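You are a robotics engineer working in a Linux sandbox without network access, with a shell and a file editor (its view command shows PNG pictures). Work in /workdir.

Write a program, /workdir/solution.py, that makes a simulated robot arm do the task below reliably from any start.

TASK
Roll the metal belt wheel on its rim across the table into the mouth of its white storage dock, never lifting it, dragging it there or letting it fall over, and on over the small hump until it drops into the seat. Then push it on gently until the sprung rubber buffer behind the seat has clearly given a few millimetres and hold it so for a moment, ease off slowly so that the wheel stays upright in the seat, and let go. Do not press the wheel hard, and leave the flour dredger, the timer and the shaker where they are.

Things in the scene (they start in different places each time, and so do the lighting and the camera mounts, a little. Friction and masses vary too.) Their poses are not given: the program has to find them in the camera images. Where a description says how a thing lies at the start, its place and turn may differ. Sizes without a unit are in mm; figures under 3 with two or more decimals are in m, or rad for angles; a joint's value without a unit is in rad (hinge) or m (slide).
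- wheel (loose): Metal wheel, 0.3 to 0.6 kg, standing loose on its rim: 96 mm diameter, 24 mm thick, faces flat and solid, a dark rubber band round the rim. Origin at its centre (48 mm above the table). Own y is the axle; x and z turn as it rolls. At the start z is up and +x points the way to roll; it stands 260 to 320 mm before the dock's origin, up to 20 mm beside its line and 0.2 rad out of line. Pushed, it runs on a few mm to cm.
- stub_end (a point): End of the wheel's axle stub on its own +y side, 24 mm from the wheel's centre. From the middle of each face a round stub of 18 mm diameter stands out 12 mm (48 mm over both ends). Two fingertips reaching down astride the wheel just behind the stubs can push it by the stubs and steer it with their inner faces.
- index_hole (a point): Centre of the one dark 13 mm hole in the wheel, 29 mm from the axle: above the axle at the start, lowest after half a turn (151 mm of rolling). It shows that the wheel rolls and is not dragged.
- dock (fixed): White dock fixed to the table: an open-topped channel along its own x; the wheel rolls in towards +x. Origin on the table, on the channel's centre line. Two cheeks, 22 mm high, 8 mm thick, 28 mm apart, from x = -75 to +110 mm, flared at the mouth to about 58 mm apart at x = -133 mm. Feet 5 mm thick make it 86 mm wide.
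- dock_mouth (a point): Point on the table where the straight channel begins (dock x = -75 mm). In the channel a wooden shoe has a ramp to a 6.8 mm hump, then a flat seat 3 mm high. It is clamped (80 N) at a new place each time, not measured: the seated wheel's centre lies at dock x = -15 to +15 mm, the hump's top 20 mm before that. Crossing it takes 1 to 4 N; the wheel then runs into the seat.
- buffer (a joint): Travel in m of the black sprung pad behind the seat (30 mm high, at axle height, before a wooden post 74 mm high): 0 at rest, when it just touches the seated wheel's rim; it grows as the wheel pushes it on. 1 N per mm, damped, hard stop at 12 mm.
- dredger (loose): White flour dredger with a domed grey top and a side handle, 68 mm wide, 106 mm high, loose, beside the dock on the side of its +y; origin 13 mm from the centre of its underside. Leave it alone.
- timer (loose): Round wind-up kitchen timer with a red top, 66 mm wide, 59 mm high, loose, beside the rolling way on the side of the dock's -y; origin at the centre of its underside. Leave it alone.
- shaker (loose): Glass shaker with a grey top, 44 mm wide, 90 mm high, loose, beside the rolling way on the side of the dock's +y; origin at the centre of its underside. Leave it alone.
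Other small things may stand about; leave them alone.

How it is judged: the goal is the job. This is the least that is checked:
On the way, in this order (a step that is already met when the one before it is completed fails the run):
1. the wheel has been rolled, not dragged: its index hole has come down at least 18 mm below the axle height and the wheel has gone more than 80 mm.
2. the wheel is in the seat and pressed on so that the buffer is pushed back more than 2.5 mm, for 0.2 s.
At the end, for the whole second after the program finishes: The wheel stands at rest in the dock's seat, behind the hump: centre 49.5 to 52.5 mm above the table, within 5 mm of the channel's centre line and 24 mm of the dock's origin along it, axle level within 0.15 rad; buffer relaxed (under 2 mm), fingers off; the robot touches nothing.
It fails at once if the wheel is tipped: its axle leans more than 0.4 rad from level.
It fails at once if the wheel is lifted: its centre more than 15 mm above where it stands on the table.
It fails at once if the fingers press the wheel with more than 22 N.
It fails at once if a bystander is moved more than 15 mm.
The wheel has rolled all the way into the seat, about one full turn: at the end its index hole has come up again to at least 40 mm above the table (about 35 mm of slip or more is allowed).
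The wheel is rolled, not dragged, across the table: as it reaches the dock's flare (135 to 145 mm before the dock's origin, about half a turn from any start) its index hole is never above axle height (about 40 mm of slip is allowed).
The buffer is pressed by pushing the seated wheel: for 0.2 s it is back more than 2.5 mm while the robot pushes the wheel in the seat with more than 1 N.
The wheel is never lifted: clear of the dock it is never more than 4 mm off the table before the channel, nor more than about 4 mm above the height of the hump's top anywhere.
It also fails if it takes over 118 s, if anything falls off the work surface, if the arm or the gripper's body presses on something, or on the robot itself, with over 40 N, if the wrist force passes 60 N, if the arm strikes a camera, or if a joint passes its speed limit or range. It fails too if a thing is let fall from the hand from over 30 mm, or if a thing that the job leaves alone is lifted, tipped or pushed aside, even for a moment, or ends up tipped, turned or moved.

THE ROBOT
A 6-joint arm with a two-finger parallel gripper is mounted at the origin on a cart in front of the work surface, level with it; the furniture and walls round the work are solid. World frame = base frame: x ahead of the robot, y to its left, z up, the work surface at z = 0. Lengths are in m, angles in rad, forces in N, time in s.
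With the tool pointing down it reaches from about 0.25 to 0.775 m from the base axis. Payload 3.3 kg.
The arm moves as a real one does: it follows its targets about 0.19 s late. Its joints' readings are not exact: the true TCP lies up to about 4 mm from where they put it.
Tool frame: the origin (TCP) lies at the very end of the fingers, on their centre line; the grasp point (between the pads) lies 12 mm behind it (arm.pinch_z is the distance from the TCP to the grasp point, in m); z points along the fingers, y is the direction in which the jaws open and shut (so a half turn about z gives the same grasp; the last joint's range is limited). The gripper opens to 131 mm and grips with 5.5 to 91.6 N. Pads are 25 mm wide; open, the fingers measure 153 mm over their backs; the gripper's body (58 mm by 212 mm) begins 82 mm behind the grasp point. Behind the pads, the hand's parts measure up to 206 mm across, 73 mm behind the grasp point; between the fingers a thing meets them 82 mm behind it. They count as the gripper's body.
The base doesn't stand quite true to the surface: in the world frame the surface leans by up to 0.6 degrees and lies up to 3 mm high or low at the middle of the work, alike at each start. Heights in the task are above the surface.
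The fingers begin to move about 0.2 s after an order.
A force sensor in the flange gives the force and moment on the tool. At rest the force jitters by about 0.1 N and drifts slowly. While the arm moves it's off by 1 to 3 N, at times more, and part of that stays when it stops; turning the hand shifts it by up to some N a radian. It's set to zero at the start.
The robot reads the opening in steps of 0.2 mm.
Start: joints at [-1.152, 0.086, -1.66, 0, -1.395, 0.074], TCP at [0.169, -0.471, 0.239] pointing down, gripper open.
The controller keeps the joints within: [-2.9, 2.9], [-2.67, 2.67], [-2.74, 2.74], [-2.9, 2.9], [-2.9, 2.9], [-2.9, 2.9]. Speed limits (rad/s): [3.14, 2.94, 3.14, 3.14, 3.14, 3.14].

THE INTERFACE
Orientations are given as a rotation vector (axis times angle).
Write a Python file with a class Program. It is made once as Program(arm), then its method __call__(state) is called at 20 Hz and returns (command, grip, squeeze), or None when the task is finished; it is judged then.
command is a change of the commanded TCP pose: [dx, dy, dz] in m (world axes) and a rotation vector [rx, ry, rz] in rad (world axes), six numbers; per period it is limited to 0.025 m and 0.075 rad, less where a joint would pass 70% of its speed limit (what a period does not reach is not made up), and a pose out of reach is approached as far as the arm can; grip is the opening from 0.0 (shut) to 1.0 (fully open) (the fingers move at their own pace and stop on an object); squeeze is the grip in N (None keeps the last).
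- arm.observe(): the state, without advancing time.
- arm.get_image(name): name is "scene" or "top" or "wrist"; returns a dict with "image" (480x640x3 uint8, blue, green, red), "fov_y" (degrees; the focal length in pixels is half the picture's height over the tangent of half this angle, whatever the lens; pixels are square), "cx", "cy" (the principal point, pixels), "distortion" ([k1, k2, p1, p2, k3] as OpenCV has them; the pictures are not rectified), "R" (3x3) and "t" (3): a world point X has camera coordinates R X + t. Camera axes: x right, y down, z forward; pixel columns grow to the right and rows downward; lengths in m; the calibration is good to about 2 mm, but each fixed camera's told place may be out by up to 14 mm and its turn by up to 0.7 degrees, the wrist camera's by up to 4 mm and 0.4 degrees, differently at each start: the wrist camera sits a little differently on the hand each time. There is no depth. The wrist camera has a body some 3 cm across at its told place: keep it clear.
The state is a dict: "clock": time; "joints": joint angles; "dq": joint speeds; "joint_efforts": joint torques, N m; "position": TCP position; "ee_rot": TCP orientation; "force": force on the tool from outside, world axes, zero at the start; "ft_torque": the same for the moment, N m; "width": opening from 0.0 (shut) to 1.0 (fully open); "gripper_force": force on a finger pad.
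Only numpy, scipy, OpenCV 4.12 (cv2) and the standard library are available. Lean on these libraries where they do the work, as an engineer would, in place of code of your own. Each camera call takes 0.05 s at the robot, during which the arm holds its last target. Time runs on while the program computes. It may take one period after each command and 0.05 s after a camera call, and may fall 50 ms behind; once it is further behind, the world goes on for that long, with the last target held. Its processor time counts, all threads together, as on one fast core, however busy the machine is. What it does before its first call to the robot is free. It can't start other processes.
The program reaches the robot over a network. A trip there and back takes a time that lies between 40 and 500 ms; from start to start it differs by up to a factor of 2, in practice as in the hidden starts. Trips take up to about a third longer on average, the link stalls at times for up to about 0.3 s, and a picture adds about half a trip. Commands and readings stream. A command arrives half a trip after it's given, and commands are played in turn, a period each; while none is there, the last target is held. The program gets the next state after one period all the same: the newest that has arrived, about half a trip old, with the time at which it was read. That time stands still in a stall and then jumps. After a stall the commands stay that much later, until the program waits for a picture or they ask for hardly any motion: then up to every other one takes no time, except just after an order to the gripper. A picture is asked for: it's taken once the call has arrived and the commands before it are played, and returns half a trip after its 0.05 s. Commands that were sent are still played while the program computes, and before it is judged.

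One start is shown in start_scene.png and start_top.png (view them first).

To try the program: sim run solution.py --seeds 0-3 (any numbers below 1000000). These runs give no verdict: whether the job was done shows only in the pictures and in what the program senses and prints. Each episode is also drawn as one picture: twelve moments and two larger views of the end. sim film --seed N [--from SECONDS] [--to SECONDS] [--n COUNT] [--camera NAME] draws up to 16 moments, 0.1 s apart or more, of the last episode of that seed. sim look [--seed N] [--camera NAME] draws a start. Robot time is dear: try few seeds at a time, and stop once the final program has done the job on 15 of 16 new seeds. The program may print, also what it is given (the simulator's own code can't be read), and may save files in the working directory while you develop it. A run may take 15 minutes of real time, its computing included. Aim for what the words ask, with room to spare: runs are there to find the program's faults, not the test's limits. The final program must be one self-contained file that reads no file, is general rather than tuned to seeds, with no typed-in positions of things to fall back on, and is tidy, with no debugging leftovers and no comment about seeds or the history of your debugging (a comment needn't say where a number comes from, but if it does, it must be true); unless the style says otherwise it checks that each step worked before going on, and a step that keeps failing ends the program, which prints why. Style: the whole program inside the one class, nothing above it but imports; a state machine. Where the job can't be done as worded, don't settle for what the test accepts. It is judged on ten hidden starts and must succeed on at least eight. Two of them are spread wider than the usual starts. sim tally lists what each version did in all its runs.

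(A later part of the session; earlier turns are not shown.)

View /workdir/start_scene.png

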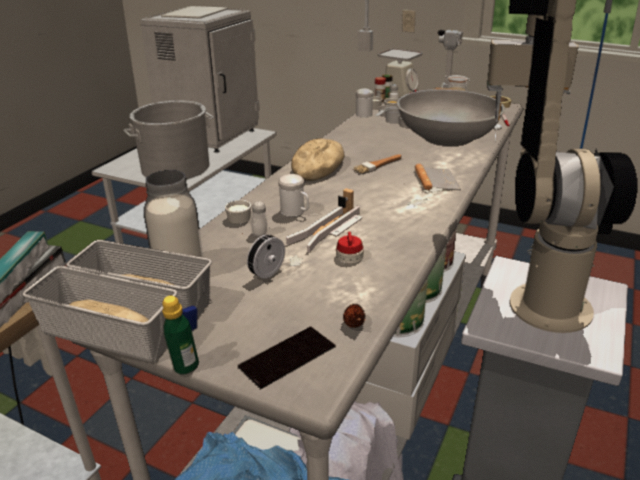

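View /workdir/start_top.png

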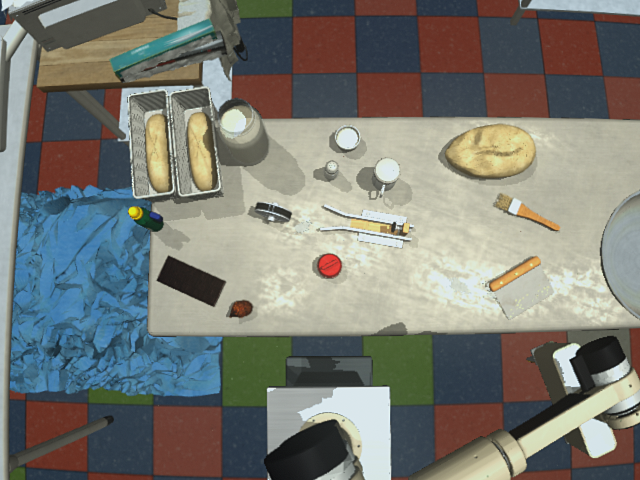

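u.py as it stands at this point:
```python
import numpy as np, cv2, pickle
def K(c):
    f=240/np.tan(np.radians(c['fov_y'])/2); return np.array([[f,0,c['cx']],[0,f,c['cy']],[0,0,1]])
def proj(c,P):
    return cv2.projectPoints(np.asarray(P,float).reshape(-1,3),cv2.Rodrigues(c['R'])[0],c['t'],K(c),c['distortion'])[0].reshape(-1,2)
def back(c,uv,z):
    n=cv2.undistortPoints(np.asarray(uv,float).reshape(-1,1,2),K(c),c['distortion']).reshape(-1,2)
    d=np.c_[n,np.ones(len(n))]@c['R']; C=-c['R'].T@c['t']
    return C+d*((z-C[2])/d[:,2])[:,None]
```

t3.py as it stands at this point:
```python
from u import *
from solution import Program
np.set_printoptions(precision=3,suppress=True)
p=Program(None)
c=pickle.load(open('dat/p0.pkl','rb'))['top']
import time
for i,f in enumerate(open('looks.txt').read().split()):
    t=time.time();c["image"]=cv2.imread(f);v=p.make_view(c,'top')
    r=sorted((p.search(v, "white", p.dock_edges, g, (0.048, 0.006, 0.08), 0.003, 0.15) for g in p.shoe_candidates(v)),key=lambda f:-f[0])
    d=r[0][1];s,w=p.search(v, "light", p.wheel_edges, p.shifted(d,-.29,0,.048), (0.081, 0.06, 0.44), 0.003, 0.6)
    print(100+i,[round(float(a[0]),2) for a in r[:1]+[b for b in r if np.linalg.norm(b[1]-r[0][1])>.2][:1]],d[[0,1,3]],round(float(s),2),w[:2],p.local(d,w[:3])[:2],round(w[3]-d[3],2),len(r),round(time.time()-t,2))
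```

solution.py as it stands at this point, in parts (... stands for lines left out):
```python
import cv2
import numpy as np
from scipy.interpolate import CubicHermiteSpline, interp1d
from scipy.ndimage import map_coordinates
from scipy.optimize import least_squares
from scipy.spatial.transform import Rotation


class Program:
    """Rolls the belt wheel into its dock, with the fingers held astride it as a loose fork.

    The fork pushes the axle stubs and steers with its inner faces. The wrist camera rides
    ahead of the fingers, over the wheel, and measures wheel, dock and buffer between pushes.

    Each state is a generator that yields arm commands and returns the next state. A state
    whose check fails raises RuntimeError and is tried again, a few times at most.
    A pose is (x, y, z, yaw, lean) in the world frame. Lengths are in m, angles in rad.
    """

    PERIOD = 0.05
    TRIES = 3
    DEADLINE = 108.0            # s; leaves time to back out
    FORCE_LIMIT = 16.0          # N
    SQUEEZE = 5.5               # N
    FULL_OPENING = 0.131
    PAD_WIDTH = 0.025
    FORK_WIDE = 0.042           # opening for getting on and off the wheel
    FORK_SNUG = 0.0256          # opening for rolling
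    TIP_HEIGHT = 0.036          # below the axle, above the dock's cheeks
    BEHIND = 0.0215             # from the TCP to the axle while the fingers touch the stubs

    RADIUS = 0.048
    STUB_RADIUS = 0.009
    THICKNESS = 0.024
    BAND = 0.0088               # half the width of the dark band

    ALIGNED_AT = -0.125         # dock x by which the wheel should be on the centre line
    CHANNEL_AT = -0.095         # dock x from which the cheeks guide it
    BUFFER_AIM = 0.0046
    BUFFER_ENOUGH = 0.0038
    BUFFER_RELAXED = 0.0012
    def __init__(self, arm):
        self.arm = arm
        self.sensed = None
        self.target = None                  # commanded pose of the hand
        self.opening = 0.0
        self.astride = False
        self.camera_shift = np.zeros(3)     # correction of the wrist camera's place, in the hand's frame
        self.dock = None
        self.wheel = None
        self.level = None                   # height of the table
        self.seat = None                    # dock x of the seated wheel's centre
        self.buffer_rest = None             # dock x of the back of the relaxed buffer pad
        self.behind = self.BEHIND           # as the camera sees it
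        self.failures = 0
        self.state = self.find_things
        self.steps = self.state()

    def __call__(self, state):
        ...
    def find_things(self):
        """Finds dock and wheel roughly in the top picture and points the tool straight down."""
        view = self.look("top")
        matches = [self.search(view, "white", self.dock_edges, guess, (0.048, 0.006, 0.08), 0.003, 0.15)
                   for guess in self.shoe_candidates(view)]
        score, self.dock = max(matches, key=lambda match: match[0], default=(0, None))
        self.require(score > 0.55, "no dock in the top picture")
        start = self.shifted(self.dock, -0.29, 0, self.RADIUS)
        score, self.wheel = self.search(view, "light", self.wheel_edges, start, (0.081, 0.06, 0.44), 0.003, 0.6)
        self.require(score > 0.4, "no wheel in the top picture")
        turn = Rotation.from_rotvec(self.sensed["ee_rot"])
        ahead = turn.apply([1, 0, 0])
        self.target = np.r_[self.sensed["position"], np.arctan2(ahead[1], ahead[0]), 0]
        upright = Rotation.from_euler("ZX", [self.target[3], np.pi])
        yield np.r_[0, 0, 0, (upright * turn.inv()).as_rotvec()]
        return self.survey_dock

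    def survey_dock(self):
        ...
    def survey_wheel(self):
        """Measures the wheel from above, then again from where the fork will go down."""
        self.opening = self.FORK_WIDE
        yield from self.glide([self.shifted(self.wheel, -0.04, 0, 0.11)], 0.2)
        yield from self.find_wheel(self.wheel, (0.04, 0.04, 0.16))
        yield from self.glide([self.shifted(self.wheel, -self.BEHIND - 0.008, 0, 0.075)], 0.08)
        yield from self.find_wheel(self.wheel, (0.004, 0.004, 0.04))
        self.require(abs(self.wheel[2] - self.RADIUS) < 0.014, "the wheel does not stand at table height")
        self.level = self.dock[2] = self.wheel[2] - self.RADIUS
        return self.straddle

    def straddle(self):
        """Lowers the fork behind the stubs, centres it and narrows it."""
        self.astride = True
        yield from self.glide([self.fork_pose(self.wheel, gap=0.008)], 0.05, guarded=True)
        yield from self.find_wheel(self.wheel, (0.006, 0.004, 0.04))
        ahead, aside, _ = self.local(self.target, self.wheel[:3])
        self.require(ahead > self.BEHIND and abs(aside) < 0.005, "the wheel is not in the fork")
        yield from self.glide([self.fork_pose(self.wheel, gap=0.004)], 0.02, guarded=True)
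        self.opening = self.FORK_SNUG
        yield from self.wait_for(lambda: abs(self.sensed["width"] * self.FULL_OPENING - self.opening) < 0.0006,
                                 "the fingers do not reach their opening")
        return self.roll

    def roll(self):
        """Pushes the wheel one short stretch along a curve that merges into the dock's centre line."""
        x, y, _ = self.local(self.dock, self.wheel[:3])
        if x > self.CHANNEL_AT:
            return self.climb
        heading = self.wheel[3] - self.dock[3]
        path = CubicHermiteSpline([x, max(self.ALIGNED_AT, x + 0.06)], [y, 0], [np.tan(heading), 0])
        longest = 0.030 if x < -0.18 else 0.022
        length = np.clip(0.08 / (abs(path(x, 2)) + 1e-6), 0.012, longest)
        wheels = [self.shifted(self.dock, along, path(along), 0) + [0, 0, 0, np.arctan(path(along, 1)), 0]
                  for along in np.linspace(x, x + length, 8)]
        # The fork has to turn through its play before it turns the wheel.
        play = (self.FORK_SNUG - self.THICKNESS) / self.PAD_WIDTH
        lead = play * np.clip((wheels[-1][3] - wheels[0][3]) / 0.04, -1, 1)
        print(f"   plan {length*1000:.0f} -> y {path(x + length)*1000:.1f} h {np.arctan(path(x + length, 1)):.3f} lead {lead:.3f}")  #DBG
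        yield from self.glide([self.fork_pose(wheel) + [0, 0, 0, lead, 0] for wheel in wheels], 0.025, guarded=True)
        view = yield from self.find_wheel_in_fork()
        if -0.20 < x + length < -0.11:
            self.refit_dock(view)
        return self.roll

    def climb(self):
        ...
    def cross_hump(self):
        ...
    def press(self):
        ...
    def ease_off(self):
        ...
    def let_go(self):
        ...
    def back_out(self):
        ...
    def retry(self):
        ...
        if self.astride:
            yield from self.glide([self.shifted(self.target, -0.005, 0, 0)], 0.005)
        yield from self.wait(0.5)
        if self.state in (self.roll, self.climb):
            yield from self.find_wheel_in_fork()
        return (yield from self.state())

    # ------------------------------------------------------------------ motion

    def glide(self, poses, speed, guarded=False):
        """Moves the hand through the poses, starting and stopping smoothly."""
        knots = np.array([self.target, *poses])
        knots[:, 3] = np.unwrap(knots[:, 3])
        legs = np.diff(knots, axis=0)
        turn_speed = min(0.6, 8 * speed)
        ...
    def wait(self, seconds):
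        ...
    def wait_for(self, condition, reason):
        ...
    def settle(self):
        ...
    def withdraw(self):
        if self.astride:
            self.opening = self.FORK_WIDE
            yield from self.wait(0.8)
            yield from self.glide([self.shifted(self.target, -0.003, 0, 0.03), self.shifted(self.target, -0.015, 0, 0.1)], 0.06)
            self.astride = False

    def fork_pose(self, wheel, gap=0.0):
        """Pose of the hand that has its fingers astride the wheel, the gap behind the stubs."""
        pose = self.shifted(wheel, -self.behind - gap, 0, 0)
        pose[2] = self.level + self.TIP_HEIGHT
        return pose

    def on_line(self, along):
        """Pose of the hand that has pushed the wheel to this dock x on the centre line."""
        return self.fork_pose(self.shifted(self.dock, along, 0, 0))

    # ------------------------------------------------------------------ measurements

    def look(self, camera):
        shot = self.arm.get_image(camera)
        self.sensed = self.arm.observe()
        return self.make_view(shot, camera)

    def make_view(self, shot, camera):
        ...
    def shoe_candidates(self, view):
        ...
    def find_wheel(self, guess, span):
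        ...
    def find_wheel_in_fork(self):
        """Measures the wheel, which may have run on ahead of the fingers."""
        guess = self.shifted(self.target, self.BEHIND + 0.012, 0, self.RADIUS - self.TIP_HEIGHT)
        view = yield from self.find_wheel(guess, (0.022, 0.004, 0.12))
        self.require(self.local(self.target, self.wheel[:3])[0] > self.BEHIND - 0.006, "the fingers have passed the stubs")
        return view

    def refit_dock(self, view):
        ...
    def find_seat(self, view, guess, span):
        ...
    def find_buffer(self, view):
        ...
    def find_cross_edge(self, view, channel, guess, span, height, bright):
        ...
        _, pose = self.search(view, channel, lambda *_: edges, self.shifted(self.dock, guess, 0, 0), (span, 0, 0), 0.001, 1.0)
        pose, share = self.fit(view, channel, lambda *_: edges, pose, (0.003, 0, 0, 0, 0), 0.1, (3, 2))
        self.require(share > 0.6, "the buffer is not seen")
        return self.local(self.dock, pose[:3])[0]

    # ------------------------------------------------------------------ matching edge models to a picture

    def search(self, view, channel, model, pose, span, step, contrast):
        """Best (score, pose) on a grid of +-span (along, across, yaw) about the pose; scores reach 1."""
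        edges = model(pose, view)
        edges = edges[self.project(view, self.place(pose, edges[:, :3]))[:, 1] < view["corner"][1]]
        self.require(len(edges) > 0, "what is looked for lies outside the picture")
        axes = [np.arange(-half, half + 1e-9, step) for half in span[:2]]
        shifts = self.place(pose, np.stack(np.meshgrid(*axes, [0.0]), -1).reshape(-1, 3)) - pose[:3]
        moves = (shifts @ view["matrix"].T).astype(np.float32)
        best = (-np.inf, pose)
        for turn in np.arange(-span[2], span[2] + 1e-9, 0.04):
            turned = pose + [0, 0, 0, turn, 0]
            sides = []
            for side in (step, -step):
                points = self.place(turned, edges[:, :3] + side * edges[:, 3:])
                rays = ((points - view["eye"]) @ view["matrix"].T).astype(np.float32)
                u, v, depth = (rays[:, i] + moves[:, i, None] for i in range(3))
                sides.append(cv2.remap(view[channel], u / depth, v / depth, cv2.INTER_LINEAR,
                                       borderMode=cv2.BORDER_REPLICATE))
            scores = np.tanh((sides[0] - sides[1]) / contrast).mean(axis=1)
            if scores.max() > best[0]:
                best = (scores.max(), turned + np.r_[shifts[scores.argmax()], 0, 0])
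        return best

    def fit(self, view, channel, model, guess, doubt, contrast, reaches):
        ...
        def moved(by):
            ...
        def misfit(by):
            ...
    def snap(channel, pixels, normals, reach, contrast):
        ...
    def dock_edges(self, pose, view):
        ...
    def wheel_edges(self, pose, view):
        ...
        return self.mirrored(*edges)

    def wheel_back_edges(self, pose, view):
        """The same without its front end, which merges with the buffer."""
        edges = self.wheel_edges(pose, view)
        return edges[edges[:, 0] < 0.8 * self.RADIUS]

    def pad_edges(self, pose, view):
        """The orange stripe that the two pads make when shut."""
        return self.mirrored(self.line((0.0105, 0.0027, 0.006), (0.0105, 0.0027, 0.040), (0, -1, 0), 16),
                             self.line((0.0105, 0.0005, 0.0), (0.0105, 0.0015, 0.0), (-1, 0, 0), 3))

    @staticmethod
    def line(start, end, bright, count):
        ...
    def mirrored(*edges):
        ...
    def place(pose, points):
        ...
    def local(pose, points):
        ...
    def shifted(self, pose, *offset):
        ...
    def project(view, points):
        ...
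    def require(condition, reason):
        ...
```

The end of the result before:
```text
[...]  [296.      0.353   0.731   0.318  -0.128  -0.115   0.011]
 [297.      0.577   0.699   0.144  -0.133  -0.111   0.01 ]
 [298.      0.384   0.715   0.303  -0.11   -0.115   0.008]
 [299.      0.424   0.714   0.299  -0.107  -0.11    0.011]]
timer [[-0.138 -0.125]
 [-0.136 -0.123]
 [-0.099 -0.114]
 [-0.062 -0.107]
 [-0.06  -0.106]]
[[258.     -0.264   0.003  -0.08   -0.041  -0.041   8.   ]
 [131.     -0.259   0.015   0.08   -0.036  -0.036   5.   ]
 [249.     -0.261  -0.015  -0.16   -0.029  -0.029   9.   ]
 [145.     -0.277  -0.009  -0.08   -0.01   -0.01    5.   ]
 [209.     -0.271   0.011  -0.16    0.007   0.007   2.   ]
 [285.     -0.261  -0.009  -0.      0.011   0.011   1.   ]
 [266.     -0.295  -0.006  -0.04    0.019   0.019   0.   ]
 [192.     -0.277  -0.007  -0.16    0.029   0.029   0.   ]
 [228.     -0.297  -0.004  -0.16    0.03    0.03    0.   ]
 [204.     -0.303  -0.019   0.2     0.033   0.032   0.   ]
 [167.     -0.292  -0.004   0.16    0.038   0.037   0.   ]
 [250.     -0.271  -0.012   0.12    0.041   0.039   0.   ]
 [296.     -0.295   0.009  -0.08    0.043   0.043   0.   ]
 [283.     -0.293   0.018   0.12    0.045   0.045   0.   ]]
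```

```bash
cd /workdir; python3 -c "
from u import *
F=open('looks.txt').read().split();o=[]
for i in (0,2,3,6,7,10,11,12,21,23,26,29,31,35,39,40,45,48,149,158,109,185,5,14):
    im=cv2.imread(F[i])[65:225,160:320];o.append(cv2.resize(im,None,fx=2,fy=2,interpolation=cv2.INTER_CUBIC))
cv2.imwrite('m.png',np.vstack([np.hstack(o[i:i+6]) for i in range(0,24,6)]))"
```

View /workdir/m.png

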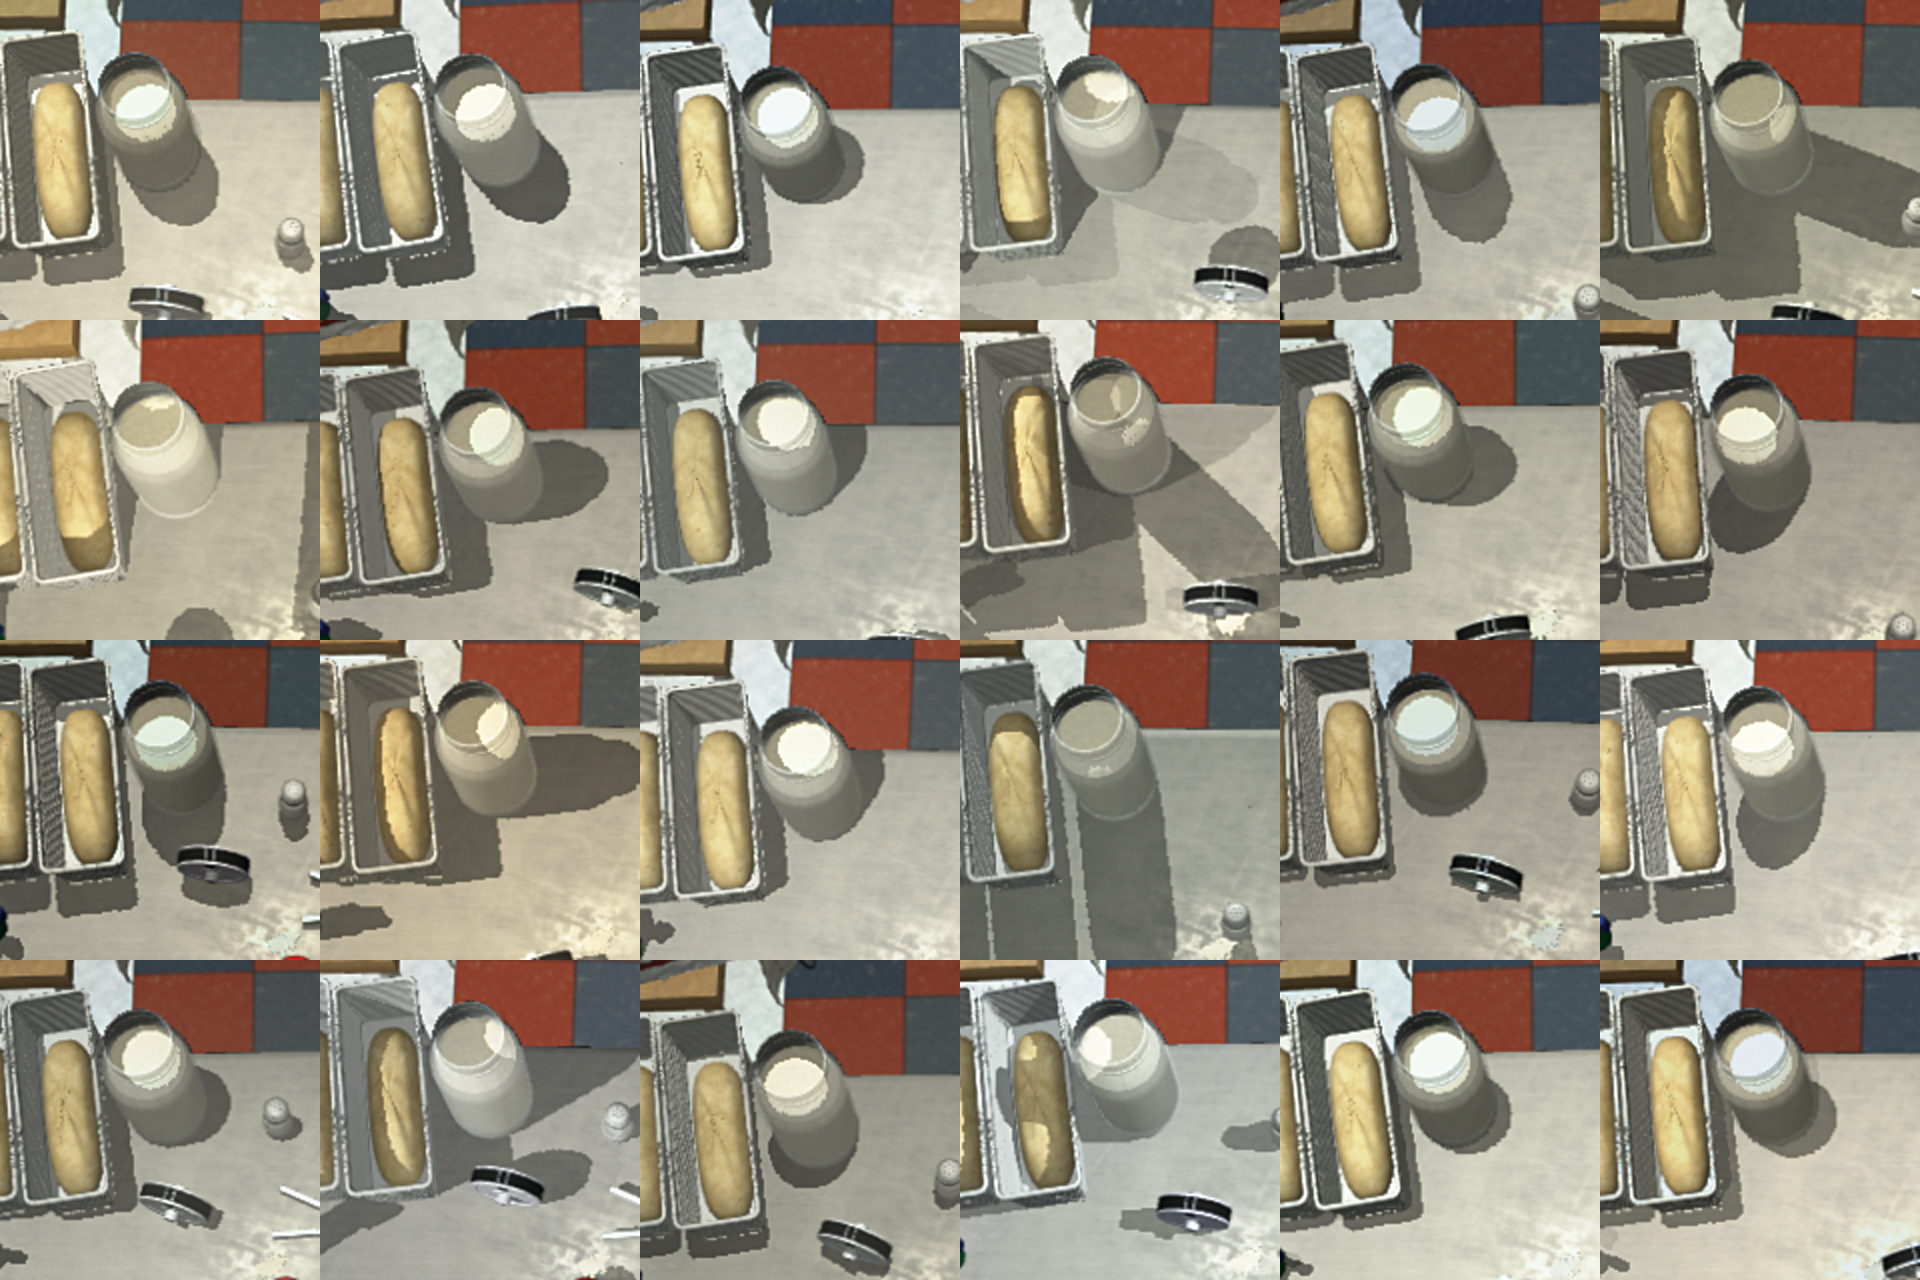

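```bash
cd /workdir; cat > t8.py <<'E'
from u import *
from solution import Program
import time,os
np.set_printoptions(precision=3,suppress=True,linewidth=150)
p=Program(None)
c=pickle.load(open('dat/p0.pkl','rb'))['top']
R=np.load('rows.npy')
V=[];D=[]
for f in open('looks.txt').read().split():
    c['image']=cv2.imread(f);v=p.make_view(c,'top');V.append({k:v[k] for k in('light','eye','matrix','corner')})
    if not os.path.exists('D.npy'): D.append(max((p.search(v, "white", p.dock_edges, g, (0.048, 0.006, 0.08), 0.003, 0.15) for g in p.shoe_candidates(v)),key=lambda f:f[0])[1])
if D: np.save('D.npy',D)
D=np.load('D.npy')
def model(pose,view,r,rm,H):
    eye=p.local(pose,view['eye']);mid=np.arctan2(eye[1],eye[0]);half=np.arccos(r/np.hypot(*eye[:2]))
    e=[[r*np.cos(a),r*np.sin(a),0,np.cos(a),np.sin(a),0] for a in mid+np.linspace(-half,half,24)]
    e+=[[rm*np.cos(a),rm*np.sin(a),H,np.cos(a),np.sin(a),0] for a in np.linspace(0,2*np.pi,32,endpoint=False)]
    for a in (mid-half,mid+half):
        o=np.array([np.cos(a),np.sin(a),0]);e.append(p.line(r*o,r*o+(0,0,.15),o,8))
    return np.vstack(e)
def find(v,g,span,r,rm,H,con,pen,step=.002):
    e=model(g,v,r,rm,H);ax=np.arange(-span,span,step)
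    sh=np.stack(np.meshgrid(ax,ax,[0.]),-1).reshape(-1,3);mv=(sh@v['matrix'].T).astype('f4')
    def samp(off):
        rays=((p.place(g,e[:,:3]+off)-v['eye'])@v['matrix'].T).astype('f4');u,w,d=(rays[:,i]+mv[:,i,None] for i in range(3))
        return cv2.remap(v['light'],u/d,w/d,cv2.INTER_LINEAR)
    n=e[:,3:]*step;t=np.cross(n,[0,0,1]);t[56:]=[0,0,2.5*step]
    s=np.tanh(abs(samp(n)-samp(-n))/con).mean(1)-pen*np.tanh(abs(samp(t)-samp(-t))/con).mean(1)
    return s.max(),g[:3]+sh[s.argmax()]
def trial(idx,*a):
    o=[]
    for i in idx:
        s,j=find(V[i],np.r_[.76,.19,0,0,0],.14,*a);o.append([s,*p.place(R[i,3:8],p.local(D[i],j))[:2]])
    o=np.array(o);med=np.median(o[:,1:],0);e=np.linalg.norm(o[:,1:]-med,axis=1)
    print(a,med,np.percentile(e,[50,90,100]),(e>.012).sum(),np.percentile(o[:,0],[0,10,50]));return o,e
if __name__=='__main__':
  for a in [(.06,.041,.225,.1,0),(.06,.041,.225,.1,1),(.057,.041,.225,.1,1),(.063,.041,.225,.1,1),(.06,.039,.225,.1,1),(.06,.043,.225,.1,1),(.06,.041,.215,.1,1),(.06,.041,.235,.1,1),(.06,.041,.225,.2,1),(.06,.041,.225,.05,1)]: trial(range(40),*a)
E
time python3 t8.py
```

```text
(0.06, 0.041, 0.225, 0.1, 0) [0.799 0.208] [0.006 0.103 0.161] 12 [0.601 0.705 0.773]
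(0.06, 0.041, 0.225, 0.1, 1) [0.799 0.206] [0.005 0.02  0.06 ] 7 [0.297 0.351 0.426]
(0.057, 0.041, 0.225, 0.1, 1) [0.798 0.207] [0.005 0.011 0.031] 3 [0.376 0.4   0.483]
(0.063, 0.041, 0.225, 0.1, 1) [0.798 0.204] [0.009 0.021 0.039] 9 [0.269 0.309 0.355]
(0.06, 0.039, 0.225, 0.1, 1) [0.798 0.207] [0.006 0.018 0.059] 9 [0.305 0.348 0.405]
(0.06, 0.043, 0.225, 0.1, 1) [0.798 0.207] [0.006 0.016 0.049] 6 [0.318 0.351 0.416]
(0.06, 0.041, 0.215, 0.1, 1) [0.802 0.208] [0.006 0.018 0.047] 7 [0.339 0.371 0.433]
(0.06, 0.041, 0.235, 0.1, 1) [0.797 0.206] [0.006 0.023 0.047] 7 [0.305 0.339 0.381]
(0.06, 0.041, 0.225, 0.2, 1) [0.798 0.205] [0.007 0.015 0.046] 6 [0.232 0.32  0.381]
(0.06, 0.041, 0.225, 0.05, 1) [0.799 0.207] [0.005 0.025 0.059] 7 [0.308 0.342 0.403]

real	1m17.619s
user	0m53.128s
sys	0m42.572s
```

```bash
cd /workdir; cat > t9.py <<'E'
from t8 import *
from scipy.optimize import minimize
J=np.array([.799,.207,0])
def sc(a):
    t=[]
    for i in range(40):
        g=np.r_[p.place(D[i],p.local(R[i,3:8],J)),0,0];t.append(find(V[i],g,.02,*a,.1,1)[0])
    return -np.mean(t)
r=minimize(sc,[.056,.041,.22],method='Nelder-Mead',options=dict(maxfev=50,initial_simplex=[[.056,.041,.22],[.053,.041,.22],[.056,.038,.22],[.056,.041,.21]]));print(r.x,r.fun)
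o,e=trial(range(200),*r.x.round(4),.1,1);print(np.c_[np.arange(100,300),o,e][e>.012])
E
time python3 t9.py
```

```text
[0.055 0.04  0.226] -0.48828190565109253
(np.float64(0.0554), np.float64(0.0399), np.float64(0.2263), 0.1, 1) [0.796 0.205] [0.005 0.009 0.064] 11 [0.339 0.414 0.5  ]
[[111.      0.534   0.802   0.218   0.014]
 [119.      0.527   0.775   0.191   0.026]
 [120.      0.513   0.767   0.198   0.03 ]
 [184.      0.498   0.807   0.212   0.013]
 [194.      0.513   0.78    0.2     0.017]
 [195.      0.374   0.852   0.237   0.064]
 [219.      0.491   0.76    0.197   0.037]
 [259.      0.522   0.772   0.198   0.025]
 [264.      0.514   0.766   0.2     0.03 ]
 [288.      0.517   0.773   0.2     0.023]
 [294.      0.449   0.764   0.18    0.041]]

real	0m37.988s
user	0m26.755s
sys	0m17.961s
```

```bash
cd /workdir; cat > t10.py <<'E'
from t8 import *
F=open('looks.txt').read().split();o=[]
for s in (111,119,120,184,194,195,219,259,264,288,294,131):
    i=s-100;sc,j=find(V[i],np.r_[.76,.19,0,0,0],.14,.0555,.04,.226,.1,1);g=np.r_[j,0,0]
    im=cv2.resize(cv2.undistort(cv2.imread(F[i]),K(c),c['distortion'])[65:225,160:320],None,fx=2.5,fy=2.5,interpolation=cv2.INTER_CUBIC)
    for u in p.project(V[i],p.place(g,model(g,V[i],.0555,.04,.226)[:,:3])): cv2.circle(im,(int((u[0]-159.5)*2.5),int((u[1]-64.5)*2.5)),1,(0,255,0),-1)
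    o.append(im)
cv2.imwrite('m.png',np.vstack([np.hstack(o[i:i+4]) for i in range(0,12,4)]))
E
python3 t10.py
```

View /workdir/m.png

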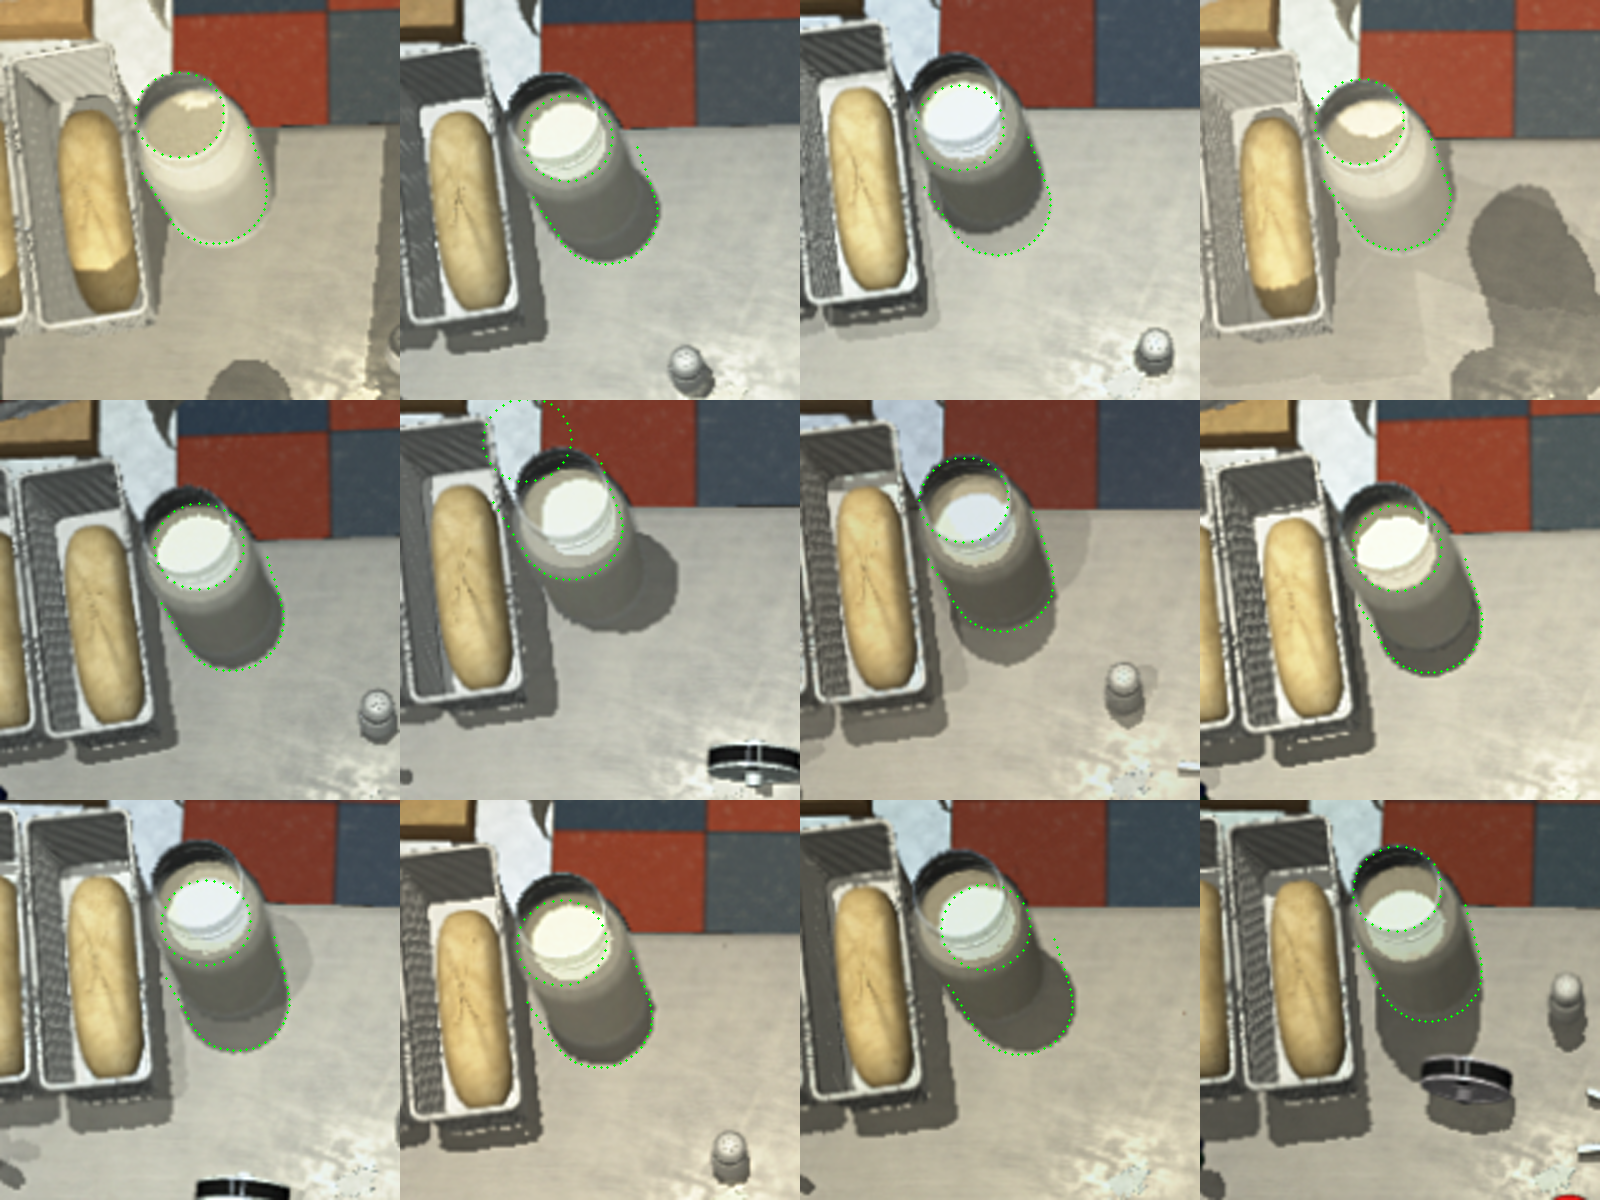

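```bash
cd /workdir; cp solution.py v2.py; python3 - <<'E'
s=open('solution.py').read()
def rep(a,b):
    global s
    assert s.count(a)==1,(s.count(a),a)
    s=s.replace(a,b)
rep('''measures wheel, dock and buffer between pushes.
''','''measures wheel, dock and buffer between pushes.
    Where the gripper's wide body would meet the tall flour jar, the hand keeps to the right
    with its jaws opened by as much, so that the left finger stays at the wheel.
''')
rep('''
    RADIUS = 0.048
''','''    BODY = (0.029, 0.106)       # half length and half width of the gripper's body
    SIDESTEPS = (0.0, 0.0125, 0.025, 0.0375, 0.05)

    JAR_RADIUS = 0.056
    JAR_MARGIN = 0.015

    RADIUS = 0.048
''')
rep('''        self.astride = False
        self.camera_shift''','''        self.astride = False
        self.sidestep = 0.0                 # how far the hand keeps to the right of the wheel
        self.camera_shift''')
rep('''        self.level = None  ''','''        self.jar = None                     # offset of the jar from the wheel's start, later its place
        self.level = None  ''')
rep('''"""Finds dock and wheel roughly in the top picture and points the tool straight down."""''','''"""Finds dock, wheel and jar roughly in the top picture and points the tool straight down."""''')
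rep('''        turn = Rotation.from_rotvec(self.sensed["ee_rot"])
''','''        beside = self.shifted(self.wheel, -0.03, 0.19, -self.RADIUS)
        score, jar = self.search(view, "light", self.jar_edges, beside, (0.16, 0.1, 0), 0.002, 0.1, signed=False)
        self.jar_offset = jar[:3] - self.wheel[:3] if score > 0.38 else None
        print("jar", jar.round(3), round(score, 2), self.wheel.round(3))  #DBG
        turn = Rotation.from_rotvec(self.sensed["ee_rot"])
''')
rep('''        self.jar = None                     # offset of the jar from the wheel's start, later its place
''','''        self.jar_offset = None              # from the wheel's start to the jar, if that stands near
        self.jar = None
''')
rep('''        self.opening = self.FORK_WIDE
        yield from self.glide([self.shifted(self.wheel, -0.04, 0, 0.11)], 0.2)
        yield from self.find_wheel(self.wheel, (0.04, 0.04, 0.16))
        yield from self.glide([self.shifted(self.wheel, -self.BEHIND - 0.008, 0, 0.075)], 0.08)
''','''        self.open_fork(self.FORK_WIDE)
        yield from self.glide([self.shifted(self.wheel, -0.04, -self.sidestep, 0.115)], 0.2)
        yield from self.find_wheel(self.wheel, (0.04, 0.04, 0.16))
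        if self.jar_offset is not None:
            self.jar = self.wheel[:3] + self.jar_offset
        fork = self.shifted(self.wheel, -self.BEHIND - 0.008, 0, 0.075)
        self.sidestep = self.sidestep_for([fork])
        self.open_fork(self.FORK_WIDE)
        yield from self.glide([self.shifted(fork, 0, -self.sidestep, up) for up in (0.04, 0)], 0.08)
''')
rep('''abs(aside) < 0.005, "the wheel is not in the fork")
        yield from self.glide([self.fork_pose(self.wheel, gap=0.004)], 0.02, guarded=True)
        self.opening = self.FORK_SNUG
        yield from self.wait_for(lambda: abs(self.sensed["width"] * self.FULL_OPENING - self.opening) < 0.0006,
                                 "the fingers do not reach their opening")
''','''abs(aside - self.sidestep) < 0.005, "the wheel is not in the fork")
        yield from self.fit_fork(self.sidestep)
''')
a=s.index("        x, y, _ = self.local(self.dock, self.wheel[:3])\n        if x > self.CHANNEL_AT");b=s.index("    def climb")
s=s[:a]+'''        if self.local(self.dock, self.wheel[:3])[0] > self.CHANNEL_AT:
            return self.climb
        wheels = self.next_stretch()
        # The fork has to turn through its play before it turns the wheel.
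        play = (self.FORK_SNUG - self.THICKNESS) / self.PAD_WIDTH
        lead = play * np.clip((wheels[-1][3] - wheels[0][3]) / 0.04, -1, 1)
        forks = [self.shifted(wheel, -self.behind, 0, 0) + [0, 0, 0, lead, 0] for wheel in wheels]
        sidestep = self.sidestep_for([*forks, self.shifted(self.wheel, -self.behind - 0.004, 0, 0)])
        if sidestep and lead < 0:   # the left finger alone can't steer to the right
            forks = [self.shifted(self.wheel, along - self.behind, 0, 0) for along in (0, 0.012)]
        if sidestep != self.sidestep:
            yield from self.fit_fork(sidestep)
        print(f"   plan", self.local(self.dock, wheels[-1][:3]).round(4), f"h {wheels[-1][3] - self.dock[3]:.3f} lead {lead:.3f} sidestep {sidestep}")  #DBG
        yield from self.glide([self.hand_pose(fork) for fork in forks], 0.025, guarded=True)
        view = yield from self.find_wheel_in_fork()
        if -0.20 < self.local(self.dock, self.wheel[:3])[0] < -0.11:
            self.refit_dock(view)
        return self.roll

'''+s[b:]
rep('''    # ------------------------------------------------------------------ motion
''','''    # ------------------------------------------------------------------ planning

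    def next_stretch(self):
        """Wheel poses along the first part of the curve to the centre line; the tighter, the shorter."""
        x, y, _ = self.local(self.dock, self.wheel[:3])
        slope = np.tan(self.wheel[3] - self.dock[3])
        path = CubicHermiteSpline([x, max(self.ALIGNED_AT, x + 0.06)], [y, 0], [slope, 0])
        length = np.clip(0.08 / (abs(path(x, 2)) + 1e-6), 0.012, 0.030 if x < -0.18 else 0.022)
        return [self.shifted(self.dock, along, path(along), 0) + [0, 0, 0, np.arctan(path(along, 1)), 0]
                for along in np.linspace(x, x + length, 8)]

    def sidestep_for(self, forks):
        """The least sidestep that keeps the gripper's body clear of the jar at all these poses of the fork."""
        if self.jar is None:
            return 0.0
        jars = np.array([self.local(fork, self.jar)[:2] for fork in forks])
        for sidestep in self.SIDESTEPS:
            outside = np.clip(np.abs(jars + (0, sidestep)) - self.BODY, 0, None)
            room = np.linalg.norm(outside, axis=1).min() - self.JAR_RADIUS
            if room > self.JAR_MARGIN:
                break
        print(f"   room {room:.4f} sidestep {sidestep}")  #DBG
        self.require(room > 0.003, "the jar leaves the hand no room")
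        return sidestep

    def hand_pose(self, fork):
        """Pose of the hand at working height that puts the left finger where this fork has it."""
        pose = self.shifted(fork, 0, -self.sidestep, 0)
        pose[2] = self.level + self.TIP_HEIGHT
        return pose

    def behind_wheel(self, wheel, gap=0.0):
        """Pose of the hand that has its fingers astride the wheel, the gap behind the stubs."""
        return self.hand_pose(self.shifted(wheel, -self.behind - gap, 0, 0))

    def on_line(self, along):
        """Pose of the hand that has pushed the wheel to this dock x on the centre line."""
        return self.behind_wheel(self.shifted(self.dock, along, 0, 0))

    # ------------------------------------------------------------------ motion
''')
a=s.index("    def fork_pose");b=s.index("    # ------------------------------------------------------------------ measurements")
s=s[:a]+'''    def open_fork(self, width):
        self.opening = min(width + 2 * self.sidestep, self.FULL_OPENING)

    def fit_fork(self, sidestep):
        """Sets the fork snug just behind the stubs; the jaws open before the hand shifts and close after."""
        def jaws_arrived():
            return abs(self.sensed["width"] * self.FULL_OPENING - self.opening) < 0.0006

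        yield from self.glide([self.behind_wheel(self.wheel, gap=0.004)], 0.02, guarded=True)
        if sidestep != self.sidestep:
            widen, self.sidestep = sidestep > self.sidestep, sidestep
            if widen:
                self.open_fork(self.FORK_SNUG)
                yield from self.wait_for(jaws_arrived, "the jaws do not open")
            yield from self.glide([self.behind_wheel(self.wheel, gap=0.004)], 0.03, guarded=True)
            yield from self.wait(0.3)
        self.open_fork(self.FORK_SNUG)
        yield from self.wait_for(jaws_arrived, "the jaws do not close")

'''+s[b:]
s=s.replace("self.fork_pose(","self.behind_wheel(")
rep('''            self.opening = self.FORK_WIDE
''','''            self.open_fork(self.FORK_WIDE)
''')
rep("guess = self.shifted(self.target, self.BEHIND + 0.012, 0,","guess = self.shifted(self.target, self.BEHIND + 0.012, self.sidestep,")
a=s.index("    def search(");b=s.index("    def fit(")
s=s[:a]+'''    def search(self, view, channel, model, pose, span, step, contrast, signed=True):
        """Best (score, pose) on a grid of +-span (along, across, yaw) about the pose; scores reach 1.

        Unsigned, either side of an edge may be the bright one, and contrast along the edge counts against it.
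        """
        def sample(offsets):
            points = self.place(turned, edges[:, :3] + offsets)
            rays = ((points - view["eye"]) @ view["matrix"].T).astype(np.float32)
            u, v, depth = (rays[:, i] + moves[:, i, None] for i in range(3))
            return cv2.remap(view[channel], u / depth, v / depth, cv2.INTER_LINEAR, borderMode=cv2.BORDER_REPLICATE)

        def change(directions):
            return np.tanh((sample(step * directions) - sample(-step * directions)) / contrast)

        edges = model(pose, view)
        edges = edges[self.project(view, self.place(pose, edges[:, :3]))[:, 1] < view["corner"][1]]
        self.require(len(edges) > 0, "what is looked for lies outside the picture")
        axes = [np.arange(-half, half + 1e-9, step) for half in span[:2]]
        shifts = self.place(pose, np.stack(np.meshgrid(*axes, [0.0]), -1).reshape(-1, 3)) - pose[:3]
        moves = (shifts @ view["matrix"].T).astype(np.float32)
        best = (-np.inf, pose)
        for turn in np.arange(-span[2], span[2] + 1e-9, 0.04):
            turned = pose + [0, 0, 0, turn, 0]
            scores = change(edges[:, 3:])
            if not signed:
                scores = np.abs(scores) - np.abs(change(np.cross(edges[:, 3:], (0, 0, 1))))
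            scores = scores.mean(axis=1)
            if scores.max() > best[0]:
                best = (scores.max(), turned + np.r_[shifts[scores.argmax()], 0, 0])
        return best

'''+s[b:]
rep('''    def pad_edges(''','''    def jar_edges(self, pose, view):
        """The jar's mouth, the near half of its foot and its two flanks."""
        eye = self.local(pose, view["eye"])
        half = np.arccos(self.JAR_RADIUS / np.hypot(*eye[:2]))
        angles = np.r_[np.arctan2(eye[1], eye[0]) + np.linspace(-half, half, 24), np.linspace(0, 2 * np.pi, 32, False)]
        foot, mouth = np.split(np.c_[np.cos(angles), np.sin(angles), 0 * angles], [24])
        flanks = [self.line(self.JAR_RADIUS * out, self.JAR_RADIUS * out + (0, 0, 0.15), out, 8) for out in foot[[0, -1]]]
        return np.vstack([np.c_[0.04 * mouth + (0, 0, 0.226), mouth], np.c_[self.JAR_RADIUS * foot, foot], *flanks])

    def pad_edges(''')
open('solution.py','w').write(s)
E
cat > t11.py <<'E'
from t8 import *
import io,contextlib
J=np.array([.797,.206,0]);out=[]
for i in range(200):
    w=np.r_[p.place(D[i],p.local(R[i,3:8],R[i,8:11])),R[i,11]-R[i,6]+D[i][3],0]
    t=time.time();s,j=p.search(V[i],'light',p.jar_edges,p.shifted(w,-.03,.19,-.048),(.16,.1,0),.002,.1,signed=False);t=time.time()-t
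    jw=p.place(R[i,3:8],p.local(D[i],j[:3]));f=p.shifted(R[i,8:13],-.0295,0,0)
    room=lambda q:np.linalg.norm(np.clip(abs(p.local(f,q)[:2])-p.BODY,0,None))-.056
    out.append([100+i,s,np.linalg.norm((jw-J)[:2]),room(J),room(jw),t])
o=np.array(out);print(o[(o[:,3]<.04)|((o[:,4]<.04)&(o[:,1]>.33))]);print('false',np.sort(o[o[:,2]>.06][:,1])[-10:],'true',np.sort(o[o[:,2]<.012][:,1])[:10])
E
python3 t11.py
```

```text
[[131.      0.442   0.004  -0.035  -0.038   0.054]
 [145.      0.442   0.005  -0.012  -0.012   0.053]
 [156.      0.524   0.003   0.043   0.039   0.061]
 [167.      0.327   0.063   0.039   0.099   0.097]
 [192.      0.523   0.005   0.029   0.024   0.12 ]
 [204.      0.541   0.002   0.033   0.032   0.122]
 [209.      0.533   0.006   0.005   0.011   0.059]
 [228.      0.533   0.001   0.03    0.03    0.053]
 [249.      0.471   0.004  -0.029  -0.031   0.057]
 [258.      0.558   0.004  -0.04   -0.036   0.057]
 [266.      0.546   0.003   0.02    0.02    0.073]
 [285.      0.443   0.008   0.009   0.015   0.052]]
false [0.232 0.232 0.233 0.235 0.238 0.239 0.24  0.245 0.26  0.327] true [0.275 0.28  0.31  0.316 0.326 0.34  0.346 0.352 0.368 0.369]
```

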